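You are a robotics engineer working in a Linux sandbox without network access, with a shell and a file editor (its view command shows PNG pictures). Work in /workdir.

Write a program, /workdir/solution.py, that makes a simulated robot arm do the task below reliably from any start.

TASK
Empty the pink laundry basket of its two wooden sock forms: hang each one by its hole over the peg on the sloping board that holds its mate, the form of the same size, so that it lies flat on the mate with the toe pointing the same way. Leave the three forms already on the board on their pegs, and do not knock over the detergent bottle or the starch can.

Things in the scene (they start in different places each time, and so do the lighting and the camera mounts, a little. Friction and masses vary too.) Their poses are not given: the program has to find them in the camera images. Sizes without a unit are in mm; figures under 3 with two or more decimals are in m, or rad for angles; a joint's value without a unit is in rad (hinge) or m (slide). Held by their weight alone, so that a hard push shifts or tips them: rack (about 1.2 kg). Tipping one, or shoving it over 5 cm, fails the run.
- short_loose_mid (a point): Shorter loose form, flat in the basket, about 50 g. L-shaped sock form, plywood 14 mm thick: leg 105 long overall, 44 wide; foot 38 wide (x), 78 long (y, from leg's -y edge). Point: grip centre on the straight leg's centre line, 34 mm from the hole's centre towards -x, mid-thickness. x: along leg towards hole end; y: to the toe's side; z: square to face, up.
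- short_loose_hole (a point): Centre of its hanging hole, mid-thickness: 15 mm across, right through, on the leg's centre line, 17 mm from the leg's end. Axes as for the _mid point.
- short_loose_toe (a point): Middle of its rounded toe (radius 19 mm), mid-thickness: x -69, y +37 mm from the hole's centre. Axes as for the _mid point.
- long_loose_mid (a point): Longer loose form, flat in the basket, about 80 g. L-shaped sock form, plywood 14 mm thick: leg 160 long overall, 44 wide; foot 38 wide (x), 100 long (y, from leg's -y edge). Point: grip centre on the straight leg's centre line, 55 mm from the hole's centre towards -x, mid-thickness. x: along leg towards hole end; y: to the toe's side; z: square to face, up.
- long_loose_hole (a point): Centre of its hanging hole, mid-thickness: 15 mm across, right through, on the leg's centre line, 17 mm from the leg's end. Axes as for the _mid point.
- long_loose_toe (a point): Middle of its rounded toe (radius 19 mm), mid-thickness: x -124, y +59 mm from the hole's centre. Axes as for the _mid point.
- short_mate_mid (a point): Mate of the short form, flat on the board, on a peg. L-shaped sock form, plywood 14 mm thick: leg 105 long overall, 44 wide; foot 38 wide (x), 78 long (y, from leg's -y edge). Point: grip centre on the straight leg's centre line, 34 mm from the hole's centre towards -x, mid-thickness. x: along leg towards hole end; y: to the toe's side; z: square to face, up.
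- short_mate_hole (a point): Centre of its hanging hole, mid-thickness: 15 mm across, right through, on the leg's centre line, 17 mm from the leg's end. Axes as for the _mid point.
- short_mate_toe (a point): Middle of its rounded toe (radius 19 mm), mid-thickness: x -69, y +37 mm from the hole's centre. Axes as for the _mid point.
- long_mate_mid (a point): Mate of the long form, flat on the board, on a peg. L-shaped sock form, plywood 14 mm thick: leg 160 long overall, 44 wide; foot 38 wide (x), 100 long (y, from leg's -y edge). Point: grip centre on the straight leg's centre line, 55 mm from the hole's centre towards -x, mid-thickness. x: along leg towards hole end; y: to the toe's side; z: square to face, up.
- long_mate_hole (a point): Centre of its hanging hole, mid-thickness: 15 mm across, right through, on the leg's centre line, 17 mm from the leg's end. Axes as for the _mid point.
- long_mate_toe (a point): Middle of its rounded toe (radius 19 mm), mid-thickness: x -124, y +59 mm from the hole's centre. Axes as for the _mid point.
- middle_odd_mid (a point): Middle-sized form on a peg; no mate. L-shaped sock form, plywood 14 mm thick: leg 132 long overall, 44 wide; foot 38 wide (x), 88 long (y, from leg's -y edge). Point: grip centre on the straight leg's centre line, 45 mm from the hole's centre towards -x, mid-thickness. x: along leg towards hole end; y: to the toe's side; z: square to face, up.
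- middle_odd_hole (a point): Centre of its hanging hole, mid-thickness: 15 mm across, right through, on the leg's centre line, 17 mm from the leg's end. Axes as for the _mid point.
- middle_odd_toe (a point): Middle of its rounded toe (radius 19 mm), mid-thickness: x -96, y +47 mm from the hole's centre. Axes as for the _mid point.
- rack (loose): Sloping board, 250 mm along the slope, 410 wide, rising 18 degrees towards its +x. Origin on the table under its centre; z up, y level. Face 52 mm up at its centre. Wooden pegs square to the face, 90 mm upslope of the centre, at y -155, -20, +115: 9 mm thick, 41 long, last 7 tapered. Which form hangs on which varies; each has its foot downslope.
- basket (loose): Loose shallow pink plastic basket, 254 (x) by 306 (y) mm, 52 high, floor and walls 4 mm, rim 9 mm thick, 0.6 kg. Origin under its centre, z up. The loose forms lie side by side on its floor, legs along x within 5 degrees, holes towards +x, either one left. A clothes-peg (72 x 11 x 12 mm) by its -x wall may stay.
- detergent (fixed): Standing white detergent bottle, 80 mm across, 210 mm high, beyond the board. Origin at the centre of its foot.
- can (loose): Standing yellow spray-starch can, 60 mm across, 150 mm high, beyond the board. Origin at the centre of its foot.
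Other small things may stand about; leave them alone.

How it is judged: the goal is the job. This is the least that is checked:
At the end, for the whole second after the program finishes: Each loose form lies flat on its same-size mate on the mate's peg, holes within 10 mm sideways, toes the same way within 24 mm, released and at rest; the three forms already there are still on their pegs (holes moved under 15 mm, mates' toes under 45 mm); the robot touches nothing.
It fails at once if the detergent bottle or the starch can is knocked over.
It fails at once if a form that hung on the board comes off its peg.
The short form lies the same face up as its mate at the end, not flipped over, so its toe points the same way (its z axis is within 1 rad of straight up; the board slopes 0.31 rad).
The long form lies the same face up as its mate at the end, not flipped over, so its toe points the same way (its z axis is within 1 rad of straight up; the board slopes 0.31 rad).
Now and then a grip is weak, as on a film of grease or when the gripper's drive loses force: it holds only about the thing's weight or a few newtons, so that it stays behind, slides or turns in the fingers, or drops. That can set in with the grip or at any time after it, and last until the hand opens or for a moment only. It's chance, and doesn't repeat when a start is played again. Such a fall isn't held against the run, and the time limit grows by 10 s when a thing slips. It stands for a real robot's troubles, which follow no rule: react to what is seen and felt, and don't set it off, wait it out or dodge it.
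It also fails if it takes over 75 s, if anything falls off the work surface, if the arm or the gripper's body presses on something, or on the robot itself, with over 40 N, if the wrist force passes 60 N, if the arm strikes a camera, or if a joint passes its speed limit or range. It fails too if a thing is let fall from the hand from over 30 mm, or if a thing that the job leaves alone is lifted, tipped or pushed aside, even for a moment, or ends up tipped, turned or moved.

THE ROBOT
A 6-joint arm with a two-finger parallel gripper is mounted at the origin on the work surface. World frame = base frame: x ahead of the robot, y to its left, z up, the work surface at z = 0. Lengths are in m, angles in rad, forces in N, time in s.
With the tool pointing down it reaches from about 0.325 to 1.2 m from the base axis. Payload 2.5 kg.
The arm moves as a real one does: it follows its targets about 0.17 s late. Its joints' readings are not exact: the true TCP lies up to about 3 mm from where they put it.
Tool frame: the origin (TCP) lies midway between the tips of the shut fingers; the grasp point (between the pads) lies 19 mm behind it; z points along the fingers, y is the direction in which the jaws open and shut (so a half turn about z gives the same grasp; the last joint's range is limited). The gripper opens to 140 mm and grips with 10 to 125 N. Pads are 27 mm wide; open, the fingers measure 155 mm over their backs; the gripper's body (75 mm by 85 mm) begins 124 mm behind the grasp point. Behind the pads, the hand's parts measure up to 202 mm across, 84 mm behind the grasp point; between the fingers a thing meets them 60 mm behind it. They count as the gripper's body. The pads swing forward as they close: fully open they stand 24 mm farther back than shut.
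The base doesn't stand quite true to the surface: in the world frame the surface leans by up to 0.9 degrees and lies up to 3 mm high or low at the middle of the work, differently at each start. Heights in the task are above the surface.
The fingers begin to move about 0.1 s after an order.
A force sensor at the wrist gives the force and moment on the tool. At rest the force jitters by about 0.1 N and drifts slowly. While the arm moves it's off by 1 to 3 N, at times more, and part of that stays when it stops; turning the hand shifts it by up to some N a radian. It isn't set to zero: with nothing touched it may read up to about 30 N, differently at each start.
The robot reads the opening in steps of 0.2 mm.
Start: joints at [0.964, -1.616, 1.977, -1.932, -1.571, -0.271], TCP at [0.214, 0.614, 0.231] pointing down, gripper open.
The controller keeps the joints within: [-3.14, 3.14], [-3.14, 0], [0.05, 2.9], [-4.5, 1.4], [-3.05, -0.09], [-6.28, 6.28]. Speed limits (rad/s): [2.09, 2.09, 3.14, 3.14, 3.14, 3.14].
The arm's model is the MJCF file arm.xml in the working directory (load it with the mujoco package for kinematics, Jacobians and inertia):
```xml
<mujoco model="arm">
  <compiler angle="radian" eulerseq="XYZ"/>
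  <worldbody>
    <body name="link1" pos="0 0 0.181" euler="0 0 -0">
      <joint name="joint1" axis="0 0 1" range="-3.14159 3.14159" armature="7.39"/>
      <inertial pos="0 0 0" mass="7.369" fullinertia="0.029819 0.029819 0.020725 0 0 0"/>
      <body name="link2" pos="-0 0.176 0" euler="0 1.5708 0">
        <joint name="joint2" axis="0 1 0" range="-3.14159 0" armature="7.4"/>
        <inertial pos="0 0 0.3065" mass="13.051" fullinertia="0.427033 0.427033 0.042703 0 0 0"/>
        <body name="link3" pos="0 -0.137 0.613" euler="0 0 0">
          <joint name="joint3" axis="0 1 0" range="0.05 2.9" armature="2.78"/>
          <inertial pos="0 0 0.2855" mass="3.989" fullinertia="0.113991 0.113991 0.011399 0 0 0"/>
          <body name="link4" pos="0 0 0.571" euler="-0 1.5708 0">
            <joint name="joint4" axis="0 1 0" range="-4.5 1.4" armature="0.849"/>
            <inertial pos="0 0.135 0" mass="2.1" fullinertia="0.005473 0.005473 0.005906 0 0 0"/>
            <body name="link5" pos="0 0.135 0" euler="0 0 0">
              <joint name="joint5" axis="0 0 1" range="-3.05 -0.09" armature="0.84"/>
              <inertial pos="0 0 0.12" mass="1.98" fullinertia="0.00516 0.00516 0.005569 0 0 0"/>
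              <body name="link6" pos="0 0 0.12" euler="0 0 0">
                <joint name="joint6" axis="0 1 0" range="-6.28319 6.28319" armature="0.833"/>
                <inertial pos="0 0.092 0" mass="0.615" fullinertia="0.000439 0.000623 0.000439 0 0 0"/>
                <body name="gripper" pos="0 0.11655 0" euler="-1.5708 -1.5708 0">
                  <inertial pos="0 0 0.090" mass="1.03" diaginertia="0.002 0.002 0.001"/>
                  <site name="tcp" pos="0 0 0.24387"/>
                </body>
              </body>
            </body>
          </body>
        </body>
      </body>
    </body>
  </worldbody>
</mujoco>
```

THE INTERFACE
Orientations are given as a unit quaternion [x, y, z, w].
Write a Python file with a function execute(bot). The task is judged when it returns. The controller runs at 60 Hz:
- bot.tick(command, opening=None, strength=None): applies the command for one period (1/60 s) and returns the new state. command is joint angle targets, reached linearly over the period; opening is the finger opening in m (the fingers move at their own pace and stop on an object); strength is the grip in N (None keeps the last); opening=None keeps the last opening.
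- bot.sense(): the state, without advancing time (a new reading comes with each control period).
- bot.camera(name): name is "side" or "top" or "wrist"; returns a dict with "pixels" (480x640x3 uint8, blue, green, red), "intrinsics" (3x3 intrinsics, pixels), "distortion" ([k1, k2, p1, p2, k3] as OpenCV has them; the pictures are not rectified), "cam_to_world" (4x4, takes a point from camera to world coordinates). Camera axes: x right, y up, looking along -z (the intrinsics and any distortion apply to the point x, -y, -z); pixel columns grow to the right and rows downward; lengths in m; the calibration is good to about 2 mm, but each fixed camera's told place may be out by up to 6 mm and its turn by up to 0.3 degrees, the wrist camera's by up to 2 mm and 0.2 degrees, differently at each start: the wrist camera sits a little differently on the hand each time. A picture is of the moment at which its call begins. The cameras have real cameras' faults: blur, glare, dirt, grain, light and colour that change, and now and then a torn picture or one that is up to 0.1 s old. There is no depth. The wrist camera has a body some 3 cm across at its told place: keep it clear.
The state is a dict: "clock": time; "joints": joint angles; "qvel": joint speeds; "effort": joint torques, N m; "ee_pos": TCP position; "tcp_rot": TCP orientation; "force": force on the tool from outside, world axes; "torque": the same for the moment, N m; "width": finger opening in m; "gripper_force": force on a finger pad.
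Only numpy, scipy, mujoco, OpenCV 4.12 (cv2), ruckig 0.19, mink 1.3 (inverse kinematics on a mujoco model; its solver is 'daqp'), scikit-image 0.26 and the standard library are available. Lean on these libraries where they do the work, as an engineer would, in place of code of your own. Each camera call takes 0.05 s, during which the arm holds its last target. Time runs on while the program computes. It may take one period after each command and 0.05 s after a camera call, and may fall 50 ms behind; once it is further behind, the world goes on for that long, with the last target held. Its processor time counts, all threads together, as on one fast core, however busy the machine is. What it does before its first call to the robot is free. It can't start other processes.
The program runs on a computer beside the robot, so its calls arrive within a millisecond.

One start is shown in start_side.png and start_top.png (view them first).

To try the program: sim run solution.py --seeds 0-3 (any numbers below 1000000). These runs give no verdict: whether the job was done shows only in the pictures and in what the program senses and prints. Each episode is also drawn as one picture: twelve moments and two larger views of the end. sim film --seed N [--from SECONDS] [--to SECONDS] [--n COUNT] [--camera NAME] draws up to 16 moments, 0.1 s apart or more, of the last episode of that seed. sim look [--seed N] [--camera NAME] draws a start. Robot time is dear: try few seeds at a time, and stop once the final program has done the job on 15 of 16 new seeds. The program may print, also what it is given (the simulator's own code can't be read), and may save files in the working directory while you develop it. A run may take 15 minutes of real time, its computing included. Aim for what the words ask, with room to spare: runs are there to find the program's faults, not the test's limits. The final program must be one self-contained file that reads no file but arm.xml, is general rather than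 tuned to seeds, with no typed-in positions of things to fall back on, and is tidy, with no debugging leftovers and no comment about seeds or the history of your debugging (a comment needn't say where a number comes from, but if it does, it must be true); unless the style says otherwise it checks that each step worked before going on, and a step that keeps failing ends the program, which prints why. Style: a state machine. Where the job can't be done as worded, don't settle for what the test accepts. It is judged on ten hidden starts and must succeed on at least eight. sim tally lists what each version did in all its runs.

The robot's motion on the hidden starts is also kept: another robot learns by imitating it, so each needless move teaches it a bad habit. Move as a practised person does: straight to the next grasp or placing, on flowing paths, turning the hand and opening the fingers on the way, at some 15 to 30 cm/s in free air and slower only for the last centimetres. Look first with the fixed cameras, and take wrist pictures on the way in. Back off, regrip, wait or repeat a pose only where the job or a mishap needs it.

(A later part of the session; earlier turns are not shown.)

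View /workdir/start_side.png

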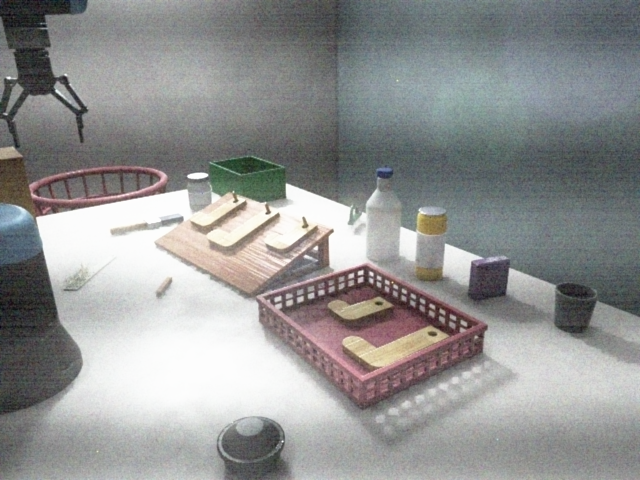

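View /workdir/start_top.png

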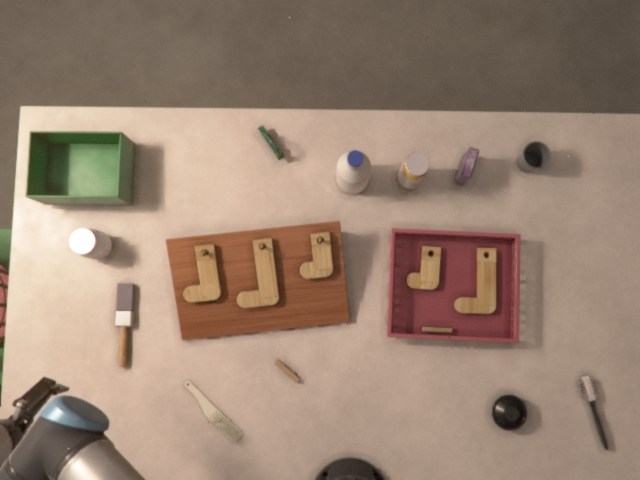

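```bash
cd /workdir; cat > solution.py <<'E'
"""Hang the two sock forms from the basket on the pegs that hold their mates.

The top camera gives the layout.  On the way in to each grip and each peg, one wrist
picture refines it; at the peg that picture shows the held form too, so that errors of
the arm and of the camera's mount cancel.  The last millimetres are done by touch.

Poses are 4x4 matrices.  Frames:
  form   origin at the hole on the upper face, x to the hole end, y to the toe
  board  origin at the centre of its face, x upslope, z square to the face
  basket origin at the centre of its rim
  hand   origin at the TCP, x to the camera's side, y along the jaws, z up the fingers
"""
import functools
import itertools
from collections import Counter, namedtuple
from enum import Enum, auto

import cv2
import mink
import mujoco
import numpy as np
import ruckig
from numpy.linalg import inv, norm
from scipy.optimize import least_squares
from scipy.spatial.transform import Rotation

cv2.setNumThreads(1)

# The things.
SIZES = {"short": (0.105, 0.078), "middle": (0.132, 0.088), "long": (0.160, 0.100)}
THICK, HALF_LEG, FOOT, LEG_END, HOLE_RADIUS = 0.014, 0.022, 0.038, 0.017, 0.0075
BOARD_HALF, BOARD_Z, SLOPE = (0.125, 0.205), 0.052, np.radians(18)
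PEG_X, PEG_YS, PEG_LENGTH = 0.090, (-0.155, -0.020, 0.115), 0.041
BASKET_HALF, RIM_Z, RIM_WIDTH, FLOOR_Z = (0.127, 0.153), 0.052, 0.009, 0.004

# The grip, across the leg and as near the centre of mass as the foot allows.
GRIP_X = {"short": -0.031, "long": -0.072}
GRIP_DEPTH, GRIP_OPENING, GRIP_FORCE = 0.0105, 0.068, 45.0
HELD_WIDTH = (0.036, 0.048)

# The motion.
DT = 1 / 60
FAST, NEAR, SLOW, CREEP = 0.28, 0.14, 0.05, 0.014
ACCELERATION, JERK = 0.9, 6.0
CRUISE_Z, MIN_REACH = 0.145, 0.33
BUMP_FORCE = 14.0
MAX_SETBACKS = 4


class Failure(Exception):
    """The job cannot go on."""


# ---------------------------------------------------------------- geometry

def pose(xyz=(0, 0, 0), yaw=0.0, pitch=0.0, roll=0.0):
    T = np.eye(4)
    T[:3, :3] = Rotation.from_euler("ZYX", [yaw, pitch, roll]).as_matrix()
    T[:3, 3] = xyz
    return T


def coords(T):
    """x, y, z, yaw, pitch, roll of a pose."""
    return np.r_[T[:3, 3], Rotation.from_matrix(T[:3, :3]).as_euler("ZYX")]


def nudge(x=0.0, y=0.0, z=0.0, rx=0.0, ry=0.0, rz=0.0):
    """The pose with this translation and rotation vector."""
    T = np.eye(4)
    T[:3, :3] = cv2.Rodrigues(np.array([rx, ry, rz], float))[0]
    T[:3, 3] = x, y, z
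    return T


def apply(T, points):
    return np.asarray(points) @ T[:3, :3].T + T[:3, 3]


def raised(T, z):
    """The pose moved straight up to height z, if it is lower."""
    return nudge(z=max(0.0, z - T[2, 3])) @ T


def box(xs, ys, zs):
    return np.array(list(itertools.product(xs, ys, zs)))


# Points and outward normals along the edge of a flat face.  Each row of `contrast` is a
# mix of blue, green and red that may fall as the edge is crossed outwards.
Shape = namedtuple("Shape", "points normals contrast")
WOOD_CONTRAST = np.array([[0, 1, 0], [-1.5, 1.5, 0]], np.float32)
BOARD_CONTRAST = np.array([[-1, -0.5, 1.5]], np.float32)


def line(start, end, step):
    run = np.subtract(end, start)
    n = max(1, int(norm(run) / step))
    normal = np.array([run[1], -run[0]]) / norm(run)
    return start + np.outer((np.arange(n) + 0.5) / n, run), np.tile(normal, (n, 1))


def arc(centre, radius, start, sweep, step):
    n = int(radius * abs(sweep) / step)
    angles = start + sweep * (np.arange(n) + 0.5) / n
    rays = np.c_[np.cos(angles), np.sin(angles)]
    return centre + radius * rays, np.sign(sweep) * rays


def join(pieces, contrast):
    points, normals = (np.pad(np.vstack(a), ((0, 0), (0, 1))) for a in zip(*pieces))
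    return Shape(points, normals, contrast)


def toe_of(name):
    leg, foot = SIZES[name]
    return np.array([LEG_END - leg + FOOT / 2, foot - HALF_LEG - FOOT / 2, 0])


@functools.cache
def form_shape(name, step=0.004, hole=True, mirrored=False):
    toe_x, toe_y, _ = toe_of(name)
    sole, instep, w = toe_x - FOOT / 2, toe_x + FOOT / 2, HALF_LEG
    corners = [(sole + w, -w), (LEG_END, -w), (LEG_END, w), (instep, w), (instep, toe_y)]
    pieces = [line(a, b, step) for a, b in itertools.pairwise(corners)]
    pieces += [arc((toe_x, toe_y), FOOT / 2, 0, np.pi, step),
               line((sole, toe_y), (sole, 0), step),
               arc((sole + w, 0), w, np.pi, np.pi / 2, step)]
    if hole:
        pieces.append(arc((0, 0), HOLE_RADIUS, 0, -2 * np.pi, step))
    if mirrored:
        pieces = [(p * (1, -1), n * (1, -1)) for p, n in pieces]
    return join(pieces, WOOD_CONTRAST)


@functools.cache
def board_shape():
    x, y = BOARD_HALF
    corners = [(-x, -y), (x, -y), (x, y), (-x, y), (-x, -y)]
    return join([line(a, b, 0.007) for a, b in itertools.pairwise(corners)], BOARD_CONTRAST)


def finger_blocks(opening):
    """Corner points, in the hand frame, of convex blocks around the pads and their links."""
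    y = opening / 2
    pad = box((-0.0135, 0.0135), (y, y + 0.008), (0, 0.068))
    links = np.vstack([box((-0.016, 0.016), (y + 0.002, y + 0.022), (0.055,)),
                       box((-0.016, 0.016), (y + 0.038,), (0.070,)),
                       box((-0.02, 0.02), (0.012, y + 0.048), (0.115, 0.14))])
    return [block * (1, side, 1) for block in (pad, links) for side in (1, -1)]


# ---------------------------------------------------------------- vision

class View:
    """One picture with its calibration and a mask of the parts to ignore."""

    def __init__(self, shot):
        self.K, self.distortion = shot["intrinsics"], shot["distortion"]
        self.camera = shot["cam_to_world"] @ np.diag([1.0, -1, -1, 1])
        self.to_camera = inv(self.camera)
        self.image = cv2.GaussianBlur(shot["pixels"].astype(np.float32), (0, 0), 0.8) + 4
        self.hidden = np.pad(np.zeros(np.subtract(self.image.shape[:2], 8), np.uint8), 4,
                             constant_values=1)

    def project(self, points):
        p = apply(self.to_camera, points)
        xy = p[..., :2] / np.maximum(p[..., 2:], 0.02)
        r2 = np.minimum((xy ** 2).sum(-1, keepdims=True), 1.5)
        k1, k2 = self.distortion[:2]
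        return xy * (1 + k1 * r2 + k2 * r2 ** 2) * self.K.diagonal()[:2] + self.K[:2, 2]

    def on_plane(self, pixels, plane):
        """Where the rays through the pixels meet a pose's xy plane, in that plane."""
        xy = cv2.undistortPoints(np.reshape(pixels, (-1, 1, 2)).astype(float), self.K,
                                 self.distortion)[:, 0]
        T = inv(plane) @ self.camera
        rays = np.c_[xy, np.ones(len(xy))] @ T[:3, :3].T
        return (T[:3, 3] - rays * T[2, 3] / rays[:, 2:])[:, :2].astype(np.float32)

    def colours(self, grid):
        return cv2.remap(self.image, grid.astype(np.float32), None, cv2.INTER_LINEAR,
                         borderMode=cv2.BORDER_REPLICATE)

    def shows(self, pixels):
        rows, columns = self.hidden.shape
        p = np.clip(np.rint(pixels), 0, (columns - 1, rows - 1)).astype(int)
        return self.hidden[p[..., 1], p[..., 0]] == 0

    def hide(self, points, convex=False, fill=True):
        polygon = np.rint(self.project(points)).astype(np.int32)
        polygon = cv2.convexHull(polygon) if convex else polygon
        cv2.polylines(self.hidden, [polygon], True, 1, 9)
        if fill:
            cv2.fillPoly(self.hidden, [polygon], 1)


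def find_basket_and_board(view):
    """They are the two large reddish rectangles; the basket is the bluer one."""
    log = np.log(cv2.GaussianBlur(view.image, (0, 0), 1))
    coarse = log[::4, ::4]
    log -= np.median(coarse[coarse[..., 1] > np.percentile(coarse[..., 1], 60)], axis=0)
    redness, yellowness = log[..., 2] - log[..., 1], log[..., 1] - log[..., 0]

    def mean_yellowness(contour):
        inside = cv2.drawContours(np.zeros_like(view.hidden), [contour], 0, 1, -1)
        return cv2.mean(yellowness, inside)[0]

    def rectangle(contour, half, z, pitch):
        T = pose((0, 0, z))
        for _ in range(2):
            centre, size, angle = cv2.minAreaRect(view.on_plane(cv2.convexHull(contour), T))
            yaw = coords(T)[3] + np.radians((angle + 45) % 90 - 45)
            T = pose((*apply(T, (*centre, 0))[:2], z), yaw, pitch)
        return T if np.allclose(np.sort(size) / 2, half, atol=0.009) else None

    basket = board = None
    for threshold in (0.13, 0.10, 0.17, 0.07, 0.22):
        mask = cv2.morphologyEx(np.uint8(redness > threshold), cv2.MORPH_OPEN, np.ones((3, 3)))
        contours = cv2.findContours(mask, cv2.RETR_EXTERNAL, cv2.CHAIN_APPROX_SIMPLE)[0]
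        if len(contours) < 2:
            continue
        pink, brown = sorted(sorted(contours, key=cv2.contourArea)[-2:], key=mean_yellowness)
        if basket is None:
            basket = rectangle(pink, BASKET_HALF, RIM_Z, 0)
        if board is None:
            board = rectangle(brown, BOARD_HALF, BOARD_Z, -SLOPE)
        if basket is not None and board is not None:
            break
    return basket, board


Match = namedtuple("Match", "score pose")


def best(matches):
    return max(matches, key=lambda match: match.score)


def search(view, name, plane, half, yaws, cell=0.002, mirrored=False):
    """Slide and turn a form's outline over a plane, scoring the gradient's direction."""
    shape = form_shape(name, 0.007, mirrored=mirrored)
    turns = [nudge(rz=yaw) for yaw in yaws]
    offsets = np.rint([apply(T, shape.points)[:, :2] / cell for T in turns]).astype(int)
    low, high = offsets.min((0, 1)) - 2, offsets.max((0, 1)) + 2
    n = np.rint(np.divide(half, cell)).astype(int)
    x, y = np.meshgrid(*(np.arange(a, b + 1) * cell for a, b in zip(low - n, high + n)),
                       indexing="ij")
    grid = view.project(apply(plane, np.stack([x, y, np.zeros_like(x)], -1)))
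    woodiness = np.log(view.colours(grid)) @ shape.contrast.sum(0)
    gradient = np.array(np.gradient(cv2.GaussianBlur(woodiness, (0, 0), 1)))
    gradient *= view.shows(grid) / (norm(gradient, axis=0) + 0.03)
    gx, gy = (np.lib.stride_tricks.sliding_window_view(g, 2 * n + 1) for g in gradient)
    matches = []
    for turn, (i, j) in zip(turns, (offsets - low).transpose(0, 2, 1)):
        nx, ny, _ = apply(turn, shape.normals).T.astype(np.float32)
        scores = -(np.tensordot(nx, gx[i, j], 1) + np.tensordot(ny, gy[i, j], 1)) / len(i)
        peak = np.unravel_index(scores.argmax(), scores.shape)
        matches.append(Match(scores[peak], plane @ nudge(*(peak - n) * cell) @ turn))
    return best(matches)


Edges = namedtuple("Edges", "points across pixels sought")


def find_edges(view, shape, T, reach):
    """Seek the picture's edge within `reach` pixels of each clearly visible edge point."""
    world = apply(T, shape.points)
    pixels = view.project(world)
    normals = shape.normals @ T[:3, :3].T
    along = view.project(world + 0.001 * np.cross(T[:3, 2], normals)) - pixels
    across = along[:, ::-1] * (-1, 1) / (norm(along, axis=1, keepdims=True) + 1e-9)
    # Where the side face shows, its two edges cannot be told apart.
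    side_face = ((view.project(world - THICK * T[:3, 2]) - pixels) * across).sum(1)
    usable = view.shows(pixels) & (side_face < 1.5)

    steps = np.arange(-reach - 2, reach + 3)
    strips = view.colours(pixels[:, None] + steps[:, None] * across[:, None])
    mixes = strips @ shape.contrast.T / strips[..., 1].max(1)[:, None, None]
    fall = (mixes[:, :-2] - mixes[:, 2:]).max(2) / 2
    before, here, after = fall[:, :-2], fall[:, 1:-1], fall[:, 2:]
    peaks = here * (here >= before) * (here > after)
    k = (peaks * (1 - 0.4 * (steps[2:-2] / reach) ** 2)).argmax(1)
    at = np.arange(len(k)), k
    bend = np.minimum(before[at] - 2 * here[at] + after[at], -1e-6)
    shift = k - reach + (before[at] - after[at]) / (2 * bend)
    found = usable & (peaks[at] > 0.02)
    return Edges(shape.points[found], across[found], (pixels + shift[:, None] * across)[found],
                 usable.sum())


def fit(views, shapes, place, spread, reaches):
    """Fit shapes to the pictures' edges.

    place(x) gives the shapes' poses, and x is expected within `spread` of zero.  One more
    unknown takes up the swelling of bright things by blur and glare.  Returns a Match for
    each shape, scored by the share of its visible outline that lies on an edge.
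    """
    def misses(x):
        poses = place(x[1:] * spread)
        for i, view, edges in seen:
            gap = view.project(apply(poses[i], edges.points)) - edges.pixels
            swell = 0.5 * x[0] if shapes[i].contrast is WOOD_CONTRAST else 0.0
            yield (gap * edges.across).sum(1) + swell

    def residuals(x):
        r = np.concatenate(list(misses(x))) / softness
        return np.r_[1.5 * np.sign(r) * np.sqrt(np.log1p(r * r)), x]

    x = np.zeros(len(spread) + 1)
    for reach in reaches:
        softness = reach / 3
        seen = [(i, view, find_edges(view, shapes[i], T, reach))
                for i, T in enumerate(place(x[1:] * spread)) for view in views]
        x = x + least_squares(lambda step: residuals(x + step), np.zeros_like(x), method="trf",
                              x_scale=3.0, ftol=3e-3, max_nfev=6).x
    hits, sought = np.zeros((2, len(shapes)))
    for (i, _, edges), miss in zip(seen, misses(x)):
        hits[i] += np.sum(abs(miss) < 1.2)
        sought[i] += edges.sought
    return [Match(*m) for m in zip(hits / np.maximum(sought, 25), place(x[1:] * spread))]


def fit_form(views, name, guess, spread, reaches=(6, 3), pivot_x=0.0):
    """Refine one form's pose; `spread` is as nudge's arguments, about a point of the leg."""
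    pivot, back = guess @ nudge(pivot_x), nudge(-pivot_x)
    return fit(views, [form_shape(name)], lambda x: [pivot @ nudge(*x) @ back],
               np.array(spread), reaches)[0]


def fit_rack(view, board, peg_ys, swings):
    """Refine the board's pose together with the forms, which have some play on their pegs."""
    def place(x):
        T = board @ nudge(*x[:6])
        return [T] + [T @ nudge(PEG_X + dx, peg_ys[name] + dy, THICK, rz=swings[name] + turn)
                      for name, (dx, dy, turn) in zip(swings, x[6:].reshape(-1, 3))]

    spread = [0.005, 0.005, 0.004, 0.008, 0.008, 0.02] + [0.0007, 0.0007, 0.05] * len(swings)
    shapes = [board_shape()] + [form_shape(name) for name in swings]
    matches = fit([view], shapes, place, np.array(spread), (7, 3))
    return matches[0], dict(zip(swings, matches[1:]))


# ---------------------------------------------------------------- motion

class Arm:
    """Moves the hand by straight, jerk-limited strokes that overlap to round the corners."""

    TOOL = np.diag([1.0, -1, -1, 1])

    def __init__(self, bot):
        model = mujoco.MjModel.from_xml_path("arm.xml")
        self.command = mink.Configuration(model)
        self.task = mink.FrameTask("tcp", "site", position_cost=1.0, orientation_cost=0.3)
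        self.limits = [mink.ConfigurationLimit(model, min_distance_from_limits=0.03),
                       mink.VelocityLimit(model, {f"joint{i + 1}": 1.7 for i in range(6)})]
        self.bot = bot
        self.state = bot.sense()
        self.command.update(self.state["joints"])
        self.opening = self.state["width"]
        self.goal = coords(self.hand)
        self.strokes = []
        self.time = 0.0
        self.force = np.array(self.state["force"])

    @property
    def hand(self):
        T = np.eye(4)
        T[:3, :3] = Rotation.from_quat(self.state["tcp_rot"]).as_matrix()
        T[:3, 3] = self.state["ee_pos"]
        return T @ self.TOOL

    def holding(self):
        return HELD_WIDTH[0] < self.state["width"] < HELD_WIDTH[1]

    def feels(self, limit, direction=None):
        """A test for the force having grown by `limit` since this call."""
        start = self.force
        if direction is None:
            return lambda: norm(self.force - start) > limit
        return lambda: (self.force - start) @ direction > limit

    def to_go(self):
        return sum((delta * (1 - profile.at_time(self.time - start)[0][0])
                    for start, profile, delta in self.strokes), np.zeros(6))

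    def tick(self):
        self.time += DT
        self.strokes = [s for s in self.strokes if self.time - s[0] < s[1].duration]
        target = self.goal - self.to_go()
        self.task.set_target(mink.SE3.from_matrix(pose(target[:3], *target[3:]) @ self.TOOL))
        speeds = mink.solve_ik(self.command, [self.task], DT, "daqp", limits=self.limits)
        self.command.integrate_inplace(speeds, DT)
        self.state = self.bot.tick(self.command.q, self.opening, GRIP_FORCE)
        self.force = (self.force + self.state["force"]) / 2

    def move(self, T, speed, blend=0.0, stop=None):
        """Head for T and return `blend` short of it; return False as soon as stop() holds."""
        delta = coords(T) - self.goal
        length = max(norm(delta[:3]), 0.22 * norm(delta[3:]))
        if length > 1e-4:
            request = ruckig.InputParameter(1)
            request.current_position, request.target_position = [0], [1]
            request.max_velocity = [speed / length]
            request.max_acceleration = [ACCELERATION / length]
            request.max_jerk = [JERK / length]
            profile = ruckig.Trajectory(1)
            ruckig.Ruckig(1).calculate(request, profile)
            self.strokes.append((self.time, profile, delta))
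            self.goal = self.goal + delta
        while self.strokes and norm(self.to_go() * (1, 1, 1, 0.22, 0.22, 0.22)) >= blend:
            self.tick()
            if stop and stop():
                return False
        return True

    def travel(self, T, height, clear, stop=None):
        """Arch over to T at `height`, setting off sideways once the hand is at `clear`."""
        top = raised(pose(self.goal[:3], *self.goal[3:]), height)
        over = raised(T, height)
        return (self.move(top, 0.8 * FAST, max(top[2, 3] - clear, 0.01), stop)
                and self.move(over, FAST, 0.06, stop)
                and self.move(T, 0.7 * FAST, stop=stop)
                and self.settle(stop))

    def wait(self, seconds, until=None):
        """Carry on for this long; return True as soon as until() holds."""
        for _ in range(round(seconds / DT)):
            self.tick()
            if until and until():
                return True
        return False

    def settle(self, stop=None, within=0.0004):
        """Let the arm catch up with its target; return False if stop() holds."""
        self.wait(0.4, lambda: norm(self.state["ee_pos"] - self.goal[:3]) < within
                  or (stop and stop()))
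        return not (stop and stop())

    def halt(self):
        """Stay where the hand is now, not where its target has run ahead to."""
        self.strokes = []
        self.goal = coords(self.hand)

    def brake(self):
        """Stop the target and let the arm glide up to it."""
        self.goal = self.goal - self.to_go()
        self.strokes = []

    def look(self):
        """A wrist picture with the fingers masked."""
        view = View(self.bot.camera("wrist"))
        for block in finger_blocks(self.state["width"]):
            view.hide(apply(self.hand, block), convex=True)
        return view


# ---------------------------------------------------------------- the job

class State(Enum):
    SURVEY = auto()
    CHOOSE = auto()
    REACH = auto()
    GRIP = auto()
    CARRY = auto()
    AIM = auto()
    THREAD = auto()
    RELEASE = auto()
    FIND = auto()
    LEAVE = auto()
    DONE = auto()


LYING_FLAT = (0.004, 0.004, 0.004, 0.005, 0.005, 0.05)
LYING_ANYHOW = (0.01, 0.01, 0.02, 0.15, 0.15, 0.1)
HELD_FIRM = (0.003, 0.002, 0.002, 0.005, 0.01, 0.01)
HELD_SLIPPED = (0.008, 0.002, 0.006, 0.05, 0.2, 0.02)


class Job:
    """The state machine: each state's method does its step and returns the next state."""

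    def __init__(self, bot):
        self.bot = bot
        self.arm = Arm(bot)
        self.setbacks = Counter()
        self.basket = self.board = None
        self.peg_ys = {}      # by form: its peg's place across the board
        self.mates = {}       # by form: the pose, on the board, of the one that hung there
        self.loose = {}       # by form: the pose of each that is still to be hung
        self.hung = set()
        self.name = None      # the form being handled
        self.held = None      # its pose in the hand
        self.sightings = []   # pictures of it where it came to lie after a mishap

    def run(self):
        steps = {State.SURVEY: self.survey, State.CHOOSE: self.choose, State.REACH: self.reach,
                 State.GRIP: self.grip, State.CARRY: self.carry, State.AIM: self.aim,
                 State.THREAD: self.thread, State.RELEASE: self.release, State.FIND: self.find,
                 State.LEAVE: self.leave}
        state = State.SURVEY
        while state is not State.DONE:
            state = steps[state]()

    def setback(self, why, state):
        """Go to `state` for another try, unless this has gone wrong too often."""
        why = f"{self.name} form: {why}" if self.name else why
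        self.setbacks[why] += 1
        if self.setbacks[why] >= MAX_SETBACKS:
            raise Failure(f"{why} ({MAX_SETBACKS} times)")
        print(f"{self.arm.state['clock']:.1f} s: {why}")
        return state

    # What is where.

    def seat(self):
        """The pose in which the form being handled belongs: on its mate, around the peg."""
        return self.board @ pose((PEG_X, self.peg_ys[self.name], 2 * THICK),
                                 coords(self.mates[self.name])[3])

    def other_forms(self):
        """Name and pose of every uppermost form but the one being handled."""
        on_pegs = [(name, self.board @ T @ nudge(z=THICK * (name in self.hung)))
                   for name, T in self.mates.items()]
        return on_pegs + [(name, T) for name, T in self.loose.items() if name != self.name]

    def clearance(self, points, margin=0.002):
        """How far each point is above the known things, these widened by `margin`."""
        gaps = [points[:, 2]]

        def over(inside, height):
            gaps.append(np.where(inside, height, np.inf))

        def within(p, low, high):
            return np.all((p[:, :2] + margin > low) & (p[:, :2] - margin < high), axis=1)

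        p = apply(inv(self.basket), points)
        outside = (abs(p[:, :2]) - BASKET_HALF).max(1)
        over(outside < 0, points[:, 2] - FLOOR_Z)
        over(abs(outside + RIM_WIDTH / 3) < RIM_WIDTH * 2 / 3 + margin, p[:, 2])
        p = apply(inv(self.board), points)
        over(within(p, np.negative(BOARD_HALF), BOARD_HALF), p[:, 2])
        for y in PEG_YS:
            over(norm(p[:, :2] - (PEG_X, y), axis=1) < HOLE_RADIUS + margin, p[:, 2] - PEG_LENGTH)
        for name, T in self.other_forms():
            p, toe = apply(inv(T), points), toe_of(name)[:2]
            heel = (toe[0] - FOOT / 2, -HALF_LEG)
            over(within(p, heel, (LEG_END, HALF_LEG)) | within(p, heel, toe + FOOT / 2), p[:, 2])
        return np.min(gaps, axis=0)

    def plan_grip(self):
        """The hand's pose and opening: the usual grip, or the nearest with room for the fingers."""
        form, usual = self.loose[self.name], GRIP_X[self.name]
        lowest = toe_of(self.name)[0] + FOOT / 2 + 0.018
        places = sorted((x for x in usual + 0.008 * np.arange(-3, 11) if lowest < x < 0.002),
                        key=lambda x: abs(x - usual))
        yaw, pitch, roll = coords(form)[3:]
        attitude = yaw, np.clip(pitch, -0.6, 0.45), np.clip(roll, -0.55, 0.55)
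        options = []
        for (opening, margin), x in itertools.product(((GRIP_OPENING, 0.003), (0.054, 0.001)), places):
            hand = pose(apply(form, (x, 0, -GRIP_DEPTH)), *attitude)
            y = opening / 2
            tips = box(np.linspace(-0.0135, 0.0135, 5), (-y - 0.008, -y, y, y + 0.008), (0,))
            gap = self.clearance(apply(hand, np.vstack([tips, *finger_blocks(opening)])), margin)
            options.append((np.minimum(gap + 0.004, 0).sum(), hand, opening))
        return max(options, key=lambda option: option[0])[1:]

    def see_held(self, view):
        """The held form's pose, allowing that it has slid or turned between the pads."""
        guess, pivot_x = self.arm.hand @ self.held, inv(self.held)[0, 3]
        firm = fit_form([view], self.name, guess, HELD_FIRM, (7, 3), pivot_x)
        if firm.score > 0.8:
            return firm
        turned = (guess @ nudge(pivot_x, ry=pitch) @ nudge(-pivot_x)
                  for pitch in (0, -0.25, 0.25, -0.5, 0.5))
        slipped = best(fit_form([view], self.name, T, HELD_SLIPPED, (14, 7, 3), pivot_x)
                       for T in turned)
        return slipped if slipped.score > firm.score + 0.08 else firm

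    def sees_hung(self, view):
        """Whether the picture shows the form flat on its mate and around the peg."""
        seat = self.seat()
        guess = search(view, self.name, seat, (0.006, 0.006), np.radians(range(-6, 7, 2))).pose
        match = fit_form([view], self.name, guess, (0.004, 0.004, 0.008, 0.02, 0.05, 0.05))
        off, toe = inv(seat) @ match.pose, toe_of(self.name)
        return (match.score > 0.5 and norm(off[:2, 3]) < 0.006 and abs(off[2, 3]) < 0.007
                and norm(apply(off, toe) - toe) < 0.016)

    def lost(self):
        """The form has left the fingers: note where, and go and look for it."""
        self.loose[self.name] = self.arm.hand @ self.held
        self.arm.brake()
        return self.setback("slipped out of the fingers", State.FIND)

    # The states.

    def survey(self):
        view = View(self.bot.camera("top"))
        self.basket, self.board = find_basket_and_board(view)
        if self.basket is None or self.board is None:
            return self.setback("the top camera does not show basket and board", State.SURVEY)
        floor = self.basket @ nudge(0.05, 0, FLOOR_Z + THICK - RIM_Z)
        yaws = np.radians(range(-9, 10, 3))
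        loose = {name: search(view, name, floor, (0.06, 0.13), yaws) for name in GRIP_X}
        on_peg = {(name, y): search(view, name, self.board @ nudge(PEG_X, y, THICK),
                                    (0.014, 0.014), yaws) for name in SIZES for y in PEG_YS}
        order = max(itertools.permutations(PEG_YS),
                    key=lambda ys: sum(on_peg[key].score for key in zip(SIZES, ys)))
        self.peg_ys = dict(zip(SIZES, order))
        mates = {name: on_peg[name, y] for name, y in self.peg_ys.items()}
        if min(match.score for match in [*loose.values(), *mates.values()]) < 0.45:
            return self.setback("the top camera does not show all five forms", State.SURVEY)
        self.loose = {name: match.pose for name, match in loose.items()}
        self.mates = {name: inv(self.board) @ match.pose for name, match in mates.items()}
        return State.CHOOSE

    def choose(self):
        """The form nearer the board goes first, so that neither is carried over the other."""
        if not self.loose:
            return State.LEAVE
        self.name = min(self.loose, key=lambda name: norm((self.loose[name] - self.board)[:2, 3]))
        self.sightings = []
        return State.REACH

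    def reach(self):
        """Go to just above the form and measure it from there."""
        hand, opening = self.plan_grip()
        if norm(hand[:2, 3]) < MIN_REACH:
            raise Failure(f"the {self.name} form lies too near the base to be reached")
        self.arm.opening = opening
        self.arm.travel(raised(hand @ nudge(z=0.065), RIM_Z + 0.025), CRUISE_Z, CRUISE_Z - 0.035)
        view = self.arm.look()
        guess = search(view, self.name, self.loose[self.name], (0.024, 0.024),
                       np.radians(range(-6, 7, 2))).pose
        if self.sightings:
            match = best(fit_form([*self.sightings, view], self.name, T, LYING_ANYHOW,
                                  (12, 7, 4, 3), GRIP_X[self.name])
                         for T in (guess, self.loose[self.name]))
        else:
            match = fit_form([view], self.name, guess, LYING_FLAT, pivot_x=GRIP_X[self.name])
        if match.score < 0.5:
            again = not self.sightings and not self.setbacks[f"{self.name} form: not seen clearly"]
            return self.setback("not seen clearly", State.REACH if again else State.FIND)
        self.loose[self.name] = match.pose
        return State.GRIP

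    def grip(self):
        arm = self.arm
        hand, arm.opening = self.plan_grip()
        touch = arm.feels(6.0, hand[:3, 2])
        height = (inv(hand) @ arm.hand)[2, 3]
        arm.move(hand @ nudge(z=height), NEAR, blend=0.015)
        if not (arm.move(hand @ nudge(z=0.004), SLOW if self.sightings else NEAR, 0.004, touch)
                and arm.move(hand, SLOW, stop=touch) and arm.settle(touch, within=0.002)):
            arm.halt()
            if (inv(hand) @ arm.hand)[2, 3] > GRIP_DEPTH - 0.003:
                return self.setback("the fingers met something on the way down", State.FIND)
            arm.move(arm.hand @ nudge(z=0.003), SLOW)
        arm.opening = 0.0
        arm.wait(0.7, lambda: arm.holding() and arm.state["gripper_force"] > GRIP_FORCE / 2)
        arm.wait(0.05)
        if not arm.holding():
            return self.setback("the fingers did not close on its leg", State.FIND)
        # The closing jaws centre the leg and square it up.
        x, _, z, _, pitch, _ = coords(inv(arm.hand) @ self.loose[self.name])
        self.held = pose((x, 0, z), pitch=pitch)
        return State.CARRY

    def carry(self):
        """Bring the form beside its peg, where the camera sees it and its mate apart."""
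        arm = self.arm
        beside = self.seat() @ nudge(-0.008, -0.055, PEG_LENGTH + 0.002) @ inv(self.held)
        on_board = norm((beside - arm.hand)[:3, 3]) < 0.09 and arm.hand[2, 3] > beside[2, 3] - 0.02
        bump = arm.feels(BUMP_FORCE)
        if arm.travel(beside, beside[2, 3] if on_board else CRUISE_Z, arm.hand[2, 3] + 0.04,
                      lambda: bump() or not arm.holding()):
            return State.AIM
        if not arm.holding():
            return self.lost()
        arm.halt()
        arm.move(nudge(z=0.02) @ arm.hand, NEAR)
        return self.setback("caught on something on the way", State.CARRY)

    def aim(self):
        """Measure the held form and the rack in one picture."""
        arm, name = self.arm, self.name
        view = arm.look()
        form = self.see_held(view)
        view.hide(apply(form.pose, form_shape(name, hole=False).points))
        swings = {other: coords(T)[3] for other, T in self.mates.items() if other not in self.hung}
        expected = self.seat() @ nudge(z=-THICK)
        found = search(view, name, expected, (0.022, 0.022), np.radians(range(-12, 13, 2))).pose
        swings[name] = coords(inv(self.board) @ found)[3]
        board, mates = fit_rack(view, nudge(*(found - expected)[:3, 3]) @ self.board,
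                                self.peg_ys, swings)
        if min(form.score, mates[name].score) < 0.5:
            arm.wait(0.1)
            if not arm.holding():
                return self.lost()
            return self.setback("it or its mate is not seen clearly at the peg", State.AIM)
        self.held = inv(arm.hand) @ form.pose
        self.board = board.pose
        self.mates.update({other: inv(self.board) @ match.pose
                           for other, match in mates.items() if match.score >= 0.5})
        return State.THREAD

    def thread(self):
        """Lower the hole over the peg until the form is felt to lie on its mate."""
        arm, seat = self.arm, self.seat()

        def above(height):
            return seat @ nudge(z=height) @ inv(self.held)

        def stop():
            return touch() or not arm.holding()

        clear = PEG_LENGTH - THICK + 0.010
        touch = arm.feels(5.0, seat[:3, 2])
        if (arm.move(above(clear), NEAR, 0.002, stop)
                and arm.move(above(0.004), SLOW, 0.001, stop)):
            touch = arm.feels(3.5, seat[:3, 2])
            arm.move(above(-0.007), CREEP, stop=stop)
        arm.halt()
        height = (inv(seat) @ arm.hand @ self.held)[2, 3]
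        if not arm.holding():
            return State.RELEASE if height < clear - 0.010 else self.lost()
        if height < 0.008:
            return State.RELEASE
        arm.move(above(clear + 0.008), NEAR)
        return self.setback("stopped short on the peg", State.CARRY)

    def release(self):
        arm = self.arm
        arm.opening = GRIP_OPENING
        arm.wait(0.6, lambda: arm.state["width"] > GRIP_OPENING - 0.004)
        hangs = any(self.sees_hung(arm.look()) for _ in range(3))
        self.loose[self.name] = self.seat()
        arm.move(arm.hand @ nudge(z=0.025), NEAR, blend=0.02)
        return self.finish_form() if hangs else self.setback("not seen on its mate", State.FIND)

    def finish_form(self):
        del self.loose[self.name]
        self.hung.add(self.name)
        return State.CHOOSE

    def find(self):
        """After a mishap, look down on where the form was last known to be."""
        arm, name = self.arm, self.name
        spot = apply(self.loose[name], (GRIP_X[name], 0.01, 0))
        lookout = pose((*spot[:2], CRUISE_Z + 0.01), coords(self.board)[3]) @ nudge(-0.055)
        arm.opening = max(arm.opening, arm.state["width"] + 0.01)
        arm.wait(0.2)
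        arm.move(raised(arm.hand, lookout[2, 3]), 0.7 * FAST, blend=0.05)
        arm.opening = 0.12
        arm.move(lookout, FAST)
        arm.wait(0.6, lambda: arm.state["width"] > arm.opening - 0.002)
        arm.settle()
        view = arm.look()
        if self.sees_hung(view):
            return self.finish_form()
        match = self.see_fallen(view, spot)
        if match.score < 0.45:
            return self.setback("not found lying face up near where it was lost", State.FIND)
        self.loose[name] = match.pose
        self.sightings = [view]
        return State.REACH

    def see_fallen(self, view, spot):
        """Seek the form near `spot` in any heading, lying flat or propped up on something."""
        name, hidden = self.name, view.hidden.copy()
        for other, T in self.other_forms():
            T = search(view, other, T, (0.014, 0.014), np.radians(range(-4, 5, 2))).pose
            view.hide(apply(T, form_shape(other, hole=False).points), fill=False)
        ground = spot[2] - self.clearance(spot[None], 0.0)[0]
        planes = [pose((*spot[:2], FLOOR_Z + THICK)),
                  self.board @ nudge(*apply(inv(self.board), (*spot[:2], ground))[:2], 1.5 * THICK)]
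        planes += [nudge(*spot[:2], RIM_Z, 0.45 * np.cos(a), 0.45 * np.sin(a))
                   for a in np.radians(range(0, 360, 45))]
        guesses = [search(view, name, plane, (0.15, 0.15), np.radians(range(0, 360, 6)), 0.004)
                   for plane in planes]
        guesses.sort(key=lambda match: -match.score)
        match = best(fit_form([view], name, guess.pose, LYING_ANYHOW, (12, 7, 4, 3), GRIP_X[name])
                     for guess in guesses[:6])
        view.hidden = hidden
        return match

    def leave(self):
        self.arm.move(self.arm.hand @ nudge(z=0.07), NEAR)
        self.arm.settle(within=0.002)
        print("Both forms hang on their mates.")
        return State.DONE


def execute(bot):
    try:
        Job(bot).run()
    except Failure as failure:
        print(f"Stopped: {failure}")
E
cat > t2.py <<'E'
from solution import *
import pickle,glob,time,types
np.set_printoptions(precision=1,suppress=True,linewidth=200)
def c(T): return coords(T)*[1e3,1e3,1e3,57.3,57.3,57.3]
def draw(v,items):
    im=np.clip(v.image,0,255).astype(np.uint8); im[v.hidden>0,0]=160
    for sh,T in items:
        for u in v.project(apply(T,sh.points)): cv2.circle(im,tuple(np.rint(u).astype(int)),0,(0,255,0))
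    return im
def mk(sh,s):
    a=Arm.__new__(Arm); a.state=s; a.bot=types.SimpleNamespace(camera=lambda n:sh); return a.look(),a.hand
if __name__=='__main__':
  R=[];Z=[]
  for f in sorted(glob.glob('d/p1_*')):
    d=pickle.load(open(f,'rb')); k=d['k']; S={t:mk(sh,s) for t,n,sh,s in d['shots'] if n=='wrist'}; print(f,k)
    j=Job(types.SimpleNamespace(camera=lambda n:d['shots'][0][2],sense=lambda:d['shots'][0][3])); t=time.process_time(); j.survey(); print('survey',time.process_time()-t)
    v,H=S['hover']; t=time.process_time(); g=search(v,k,j.loose[k],(.024,.024),np.radians(range(-6,7,2))); m=fit_form([v],k,g.pose,LYING_FLAT,pivot_x=GRIP_X[k]); print('hover',g.score,m.score,c(m.pose),time.process_time()-t); row=[draw(v,[(form_shape(k),m.pose)])]
    v,H=S['down']; m2=fit_form([v],k,g.pose,LYING_FLAT); print('down',m2.score,c(m2.pose))
    x,_,z,_,p,_=coords(inv(S['grip'][1])@m.pose); held=pose((x,0,z),pitch=p); print('held',c(held))
    for t in('grip','lift','h1','h2','h3'):
        v,H=S[t]; m=fit_form([v],k,H@held,HELD_FIRM,(7,3),-x); m2=fit_form([v],k,H@held,HELD_SLIPPED,(14,7,3),-x); print(t,round(m.score,2),c(inv(H)@m.pose),round(m2.score,2),c(inv(H)@m2.pose))
        if t in('h1','h2'):
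            v.hide(apply(m.pose,form_shape(k,hole=False).points)); t0=time.process_time()
            e=j.board@nudge(PEG_X,j.peg_ys['middle'],THICK); fo=search(v,'middle',e,(.022,.022),[0]).pose
            b,ms=fit_rack(v,nudge(*(fo-e)[:3,3])@j.board,j.peg_ys,{n:0 for n in SIZES}); print('   board',round(b.score,2),c(b.pose),time.process_time()-t0,[(round(q.score,2),c(inv(b.pose)@q.pose)[[0,1,3]]) for q in ms.values()])
            pegs=Shape(np.array([(PEG_X,y,.041) for y in PEG_YS]),0,0)
            row.append(draw(v,[(board_shape(),b.pose),(pegs,b.pose)]+[(form_shape(n),q.pose) for n,q in ms.items()]))
    R.append(np.hstack(row[:2]))
  cv2.imwrite('d/v.png',cv2.resize(np.vstack(R[1:3]),None,fx=1.5,fy=1.5))
E
OMP_NUM_THREADS=1 python t2.py
```

View /workdir/d/v.png

```text
d/p1_4154.pkl long
survey 0.06732500900000016
hover 0.78851247 1.0 [ 567.6 -364.2   14.3  -21.9   -0.2   -0.1] 0.013335882999999882
down 0.8705882352941177 [ 567.9 -364.5   14.4  -21.9   -0.3    0. ]
held [68.8  0.   5.9  0.  -0.1  0. ]
grip 1.0 [69.5  0.1  6.7 -0.  -0.5  0. ] 1.0 [69.5 -0.   8.  -0.1 -1.   0.3]
lift 0.97 [69.6  0.1  7.1 -0.2 -0.9  0.1] 0.97 [69.6 -0.1  8.4 -0.3 -1.7  2. ]
h1 0.95 [69.8 -0.2  7.6 -0.2 -1.1  0. ] 0.94 [69.9 -0.4 10.4 -0.3 -1.9  0.3]
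   board 1.0 [512.7 217.8  51.    1.1 -19.    0.2] 0.054074398000000024 [(np.float64(0.0), array([ 90., 115.,  -0.])), (np.float64(0.95), array([ 88.1, -20.9,  -0. ])), (np.float64(1.0), array([  88.2, -156.1,   -0.1]))]
h2 0.89 [70.  -0.1  8.1 -0.2 -1.   0.1] 0.9 [70.3 -0.4 11.4 -0.3 -2.1  1.6]
   board 1.0 [512.6 217.7  51.2   1.1 -19.    0.3] 0.05640683400000013 [(np.float64(0.0), array([ 90., 115.,   0.])), (np.float64(0.91), array([ 88.2, -21.1,  -0.1])), (np.float64(0.93), array([  88.1, -156.1,   -0.1]))]
h3 0.92 [69.8  0.   7.4 -0.1 -0.8  0.1] 0.94 [70.  -0.3 11.  -0.3 -1.9  1. ]
d/p1_4207.pkl short
survey 0.07026865299999985
hover 0.87608415 0.96875 [ 585.4 -362.2   16.7   -7.6   -0.1   -0.2] 0.016547117
down 0.9791666666666666 [ 585.1 -362.3   15.3   -7.7   -0.2    0. ]
held [30.9  0.   8.6  0.  -0.1  0. ]
grip 0.96 [31.  -0.9  7.7 -0.2 -0.4 -0. ] 0.96 [31.1 -0.9  9.  -0.1 -1.  -0.4]
lift 0.96 [31.2 -0.9  8.2 -0.2 -0.1 -0. ] 0.96 [31.2 -0.8  8.  -0.2  0.  -0.2]
h1 0.86 [32.9 -1.2  9.7 -0.2  0.3 -0. ] 0.9 [33.  -1.   7.7 -0.3  1.6 -0.4]
   board 0.97 [521.  219.5  51.   -5.2 -19.    1. ] 0.08756163900000002 [(np.float64(0.92), array([ 88. , -20.2,  -0.3])), (np.float64(0.94), array([ 87.6, 115. ,  -0.1])), (np.float64(0.89), array([  87.8, -155.5,    0.2]))]
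h2 0.89 [32.2 -1.   8.8 -0.2 -0.  -0. ] 0.97 [32.2 -0.9  7.1 -0.2  1.  -1.2]
   board 0.99 [521.2 218.9  50.7  -5.2 -18.8   1.1] 0.07702699499999999 [(np.float64(0.72), array([ 89.6, -19.6,   0.4])), (np.float64(0.84), array([ 88.8, 115.5,  -0.4])), (np.float64(0.88), array([  90. , -155.3,    0. ]))]
h3 0.89 [31.7 -1.   8.4 -0.2 -0.1 -0. ] 0.93 [31.7 -0.9  8.6 -0.2 -0.2 -0.7]
d/p1_4311.pkl short
survey 0.07185529199999996
hover 0.8842609 0.9848484848484849 [ 553.6 -379.6   20.7  -15.5    0.    -0.1] 0.016257568999999972
down 1.0 [ 553.6 -380.2   20.1  -15.6   -0.    -0. ]
held [32.6  0.  12.4  0.   0.1  0. ]
grip 0.96 [33.  -0.9 12.4 -0.2 -0.3 -0. ] 0.96 [33.1 -1.  14.7 -0.4 -1.3 -0.1]
lift 0.96 [33.2 -0.8 12.8 -0.2  0.1  0. ] 0.96 [33.2 -0.8 12.6 -0.4  0.2  0.1]
h1 0.79 [35.1 -1.2 14.9 -0.1  0.2 -0. ] 0.79 [36.3 -1.3 15.4 -0.   1.2 -0.3]
   board 0.67 [539.8 219.9  55.6  -5.9 -18.8   0.5] 0.06031704999999965 [(np.float64(0.78), array([ 87.9, -21.6,  -0.3])), (np.float64(0.91), array([  87.3, -156.2,    0. ])), (np.float64(0.55), array([ 87.7, 113.9,  -0.1]))]
h2 0.85 [34.6 -1.  14.2 -0.1  0.2 -0. ] 0.85 [34.9 -1.1 15.1 -0.1  0.1 -0.2]
   board 0.64 [539.7 219.9  55.1  -5.7 -18.8   0.3] 0.0741400969999999 [(np.float64(0.8), array([ 88.4, -21.4,  -0.3])), (np.float64(0.81), array([  87.6, -156.6,   -0. ])), (np.float64(0.5), array([ 88.4, 114.3,  -0.2]))]
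h3 0.93 [33.5 -0.9 12.6 -0.2 -0.1 -0. ] 0.93 [33.5 -1.  13.8 -0.2 -0.7 -0.6]
d/p1_4318.pkl long
survey 0.05546896599999984
hover 0.81140417 0.9904761904761905 [ 570.4 -239.5   21.2   -3.6    0.1   -0.1] 0.020169892999999828
down 0.9879518072289156 [ 570.8 -239.8   20.6   -3.6    0.2   -0. ]
held [70.   0.  12.8  0.   0.1  0. ]
grip 0.97 [70.8  1.7 12.1  0.5  0.3 -0. ] 0.97 [70.8  1.8 11.8  0.6  0.4 -0.1]
lift 0.95 [70.9  1.7 12.1  0.4  0.2 -0.1] 0.95 [70.9  1.8 12.3  0.4  0.2 -1.4]
h1 0.84 [71.1  1.5 13.4  0.6 -0.  -0. ] 0.85 [71.8 -2.9 34.1 -0.6 -7.8  0.8]
   board 0.99 [534.2 250.5  50.8   6.  -18.3   0.5] 0.05079331399999987 [(np.float64(0.88), array([  87.8, -155.4,    0.5])), (np.float64(0.93), array([ 88.1, 114.5,  -0.1])), (np.float64(0.93), array([ 87.9, -20. ,  -0.1]))]
h2 0.85 [71.4  1.6 13.8  0.6  0.   0. ] 0.85 [71.5 -3.6 38.1 -1.  -9.1  1.7]
   board 1.0 [533.8 251.1  51.9   6.  -18.1   0.5] 0.05901059199999992 [(np.float64(0.91), array([  87.9, -155.7,    0.4])), (np.float64(0.94), array([ 88.2, 113.4,   0. ])), (np.float64(0.98), array([ 88.1, -20.7,  -0.1]))]
h3 0.89 [71.1  1.6 13.8  0.5  0.  -0. ] 0.87 [71.  -3.6 38.8 -1.  -9.3  0.5]
```

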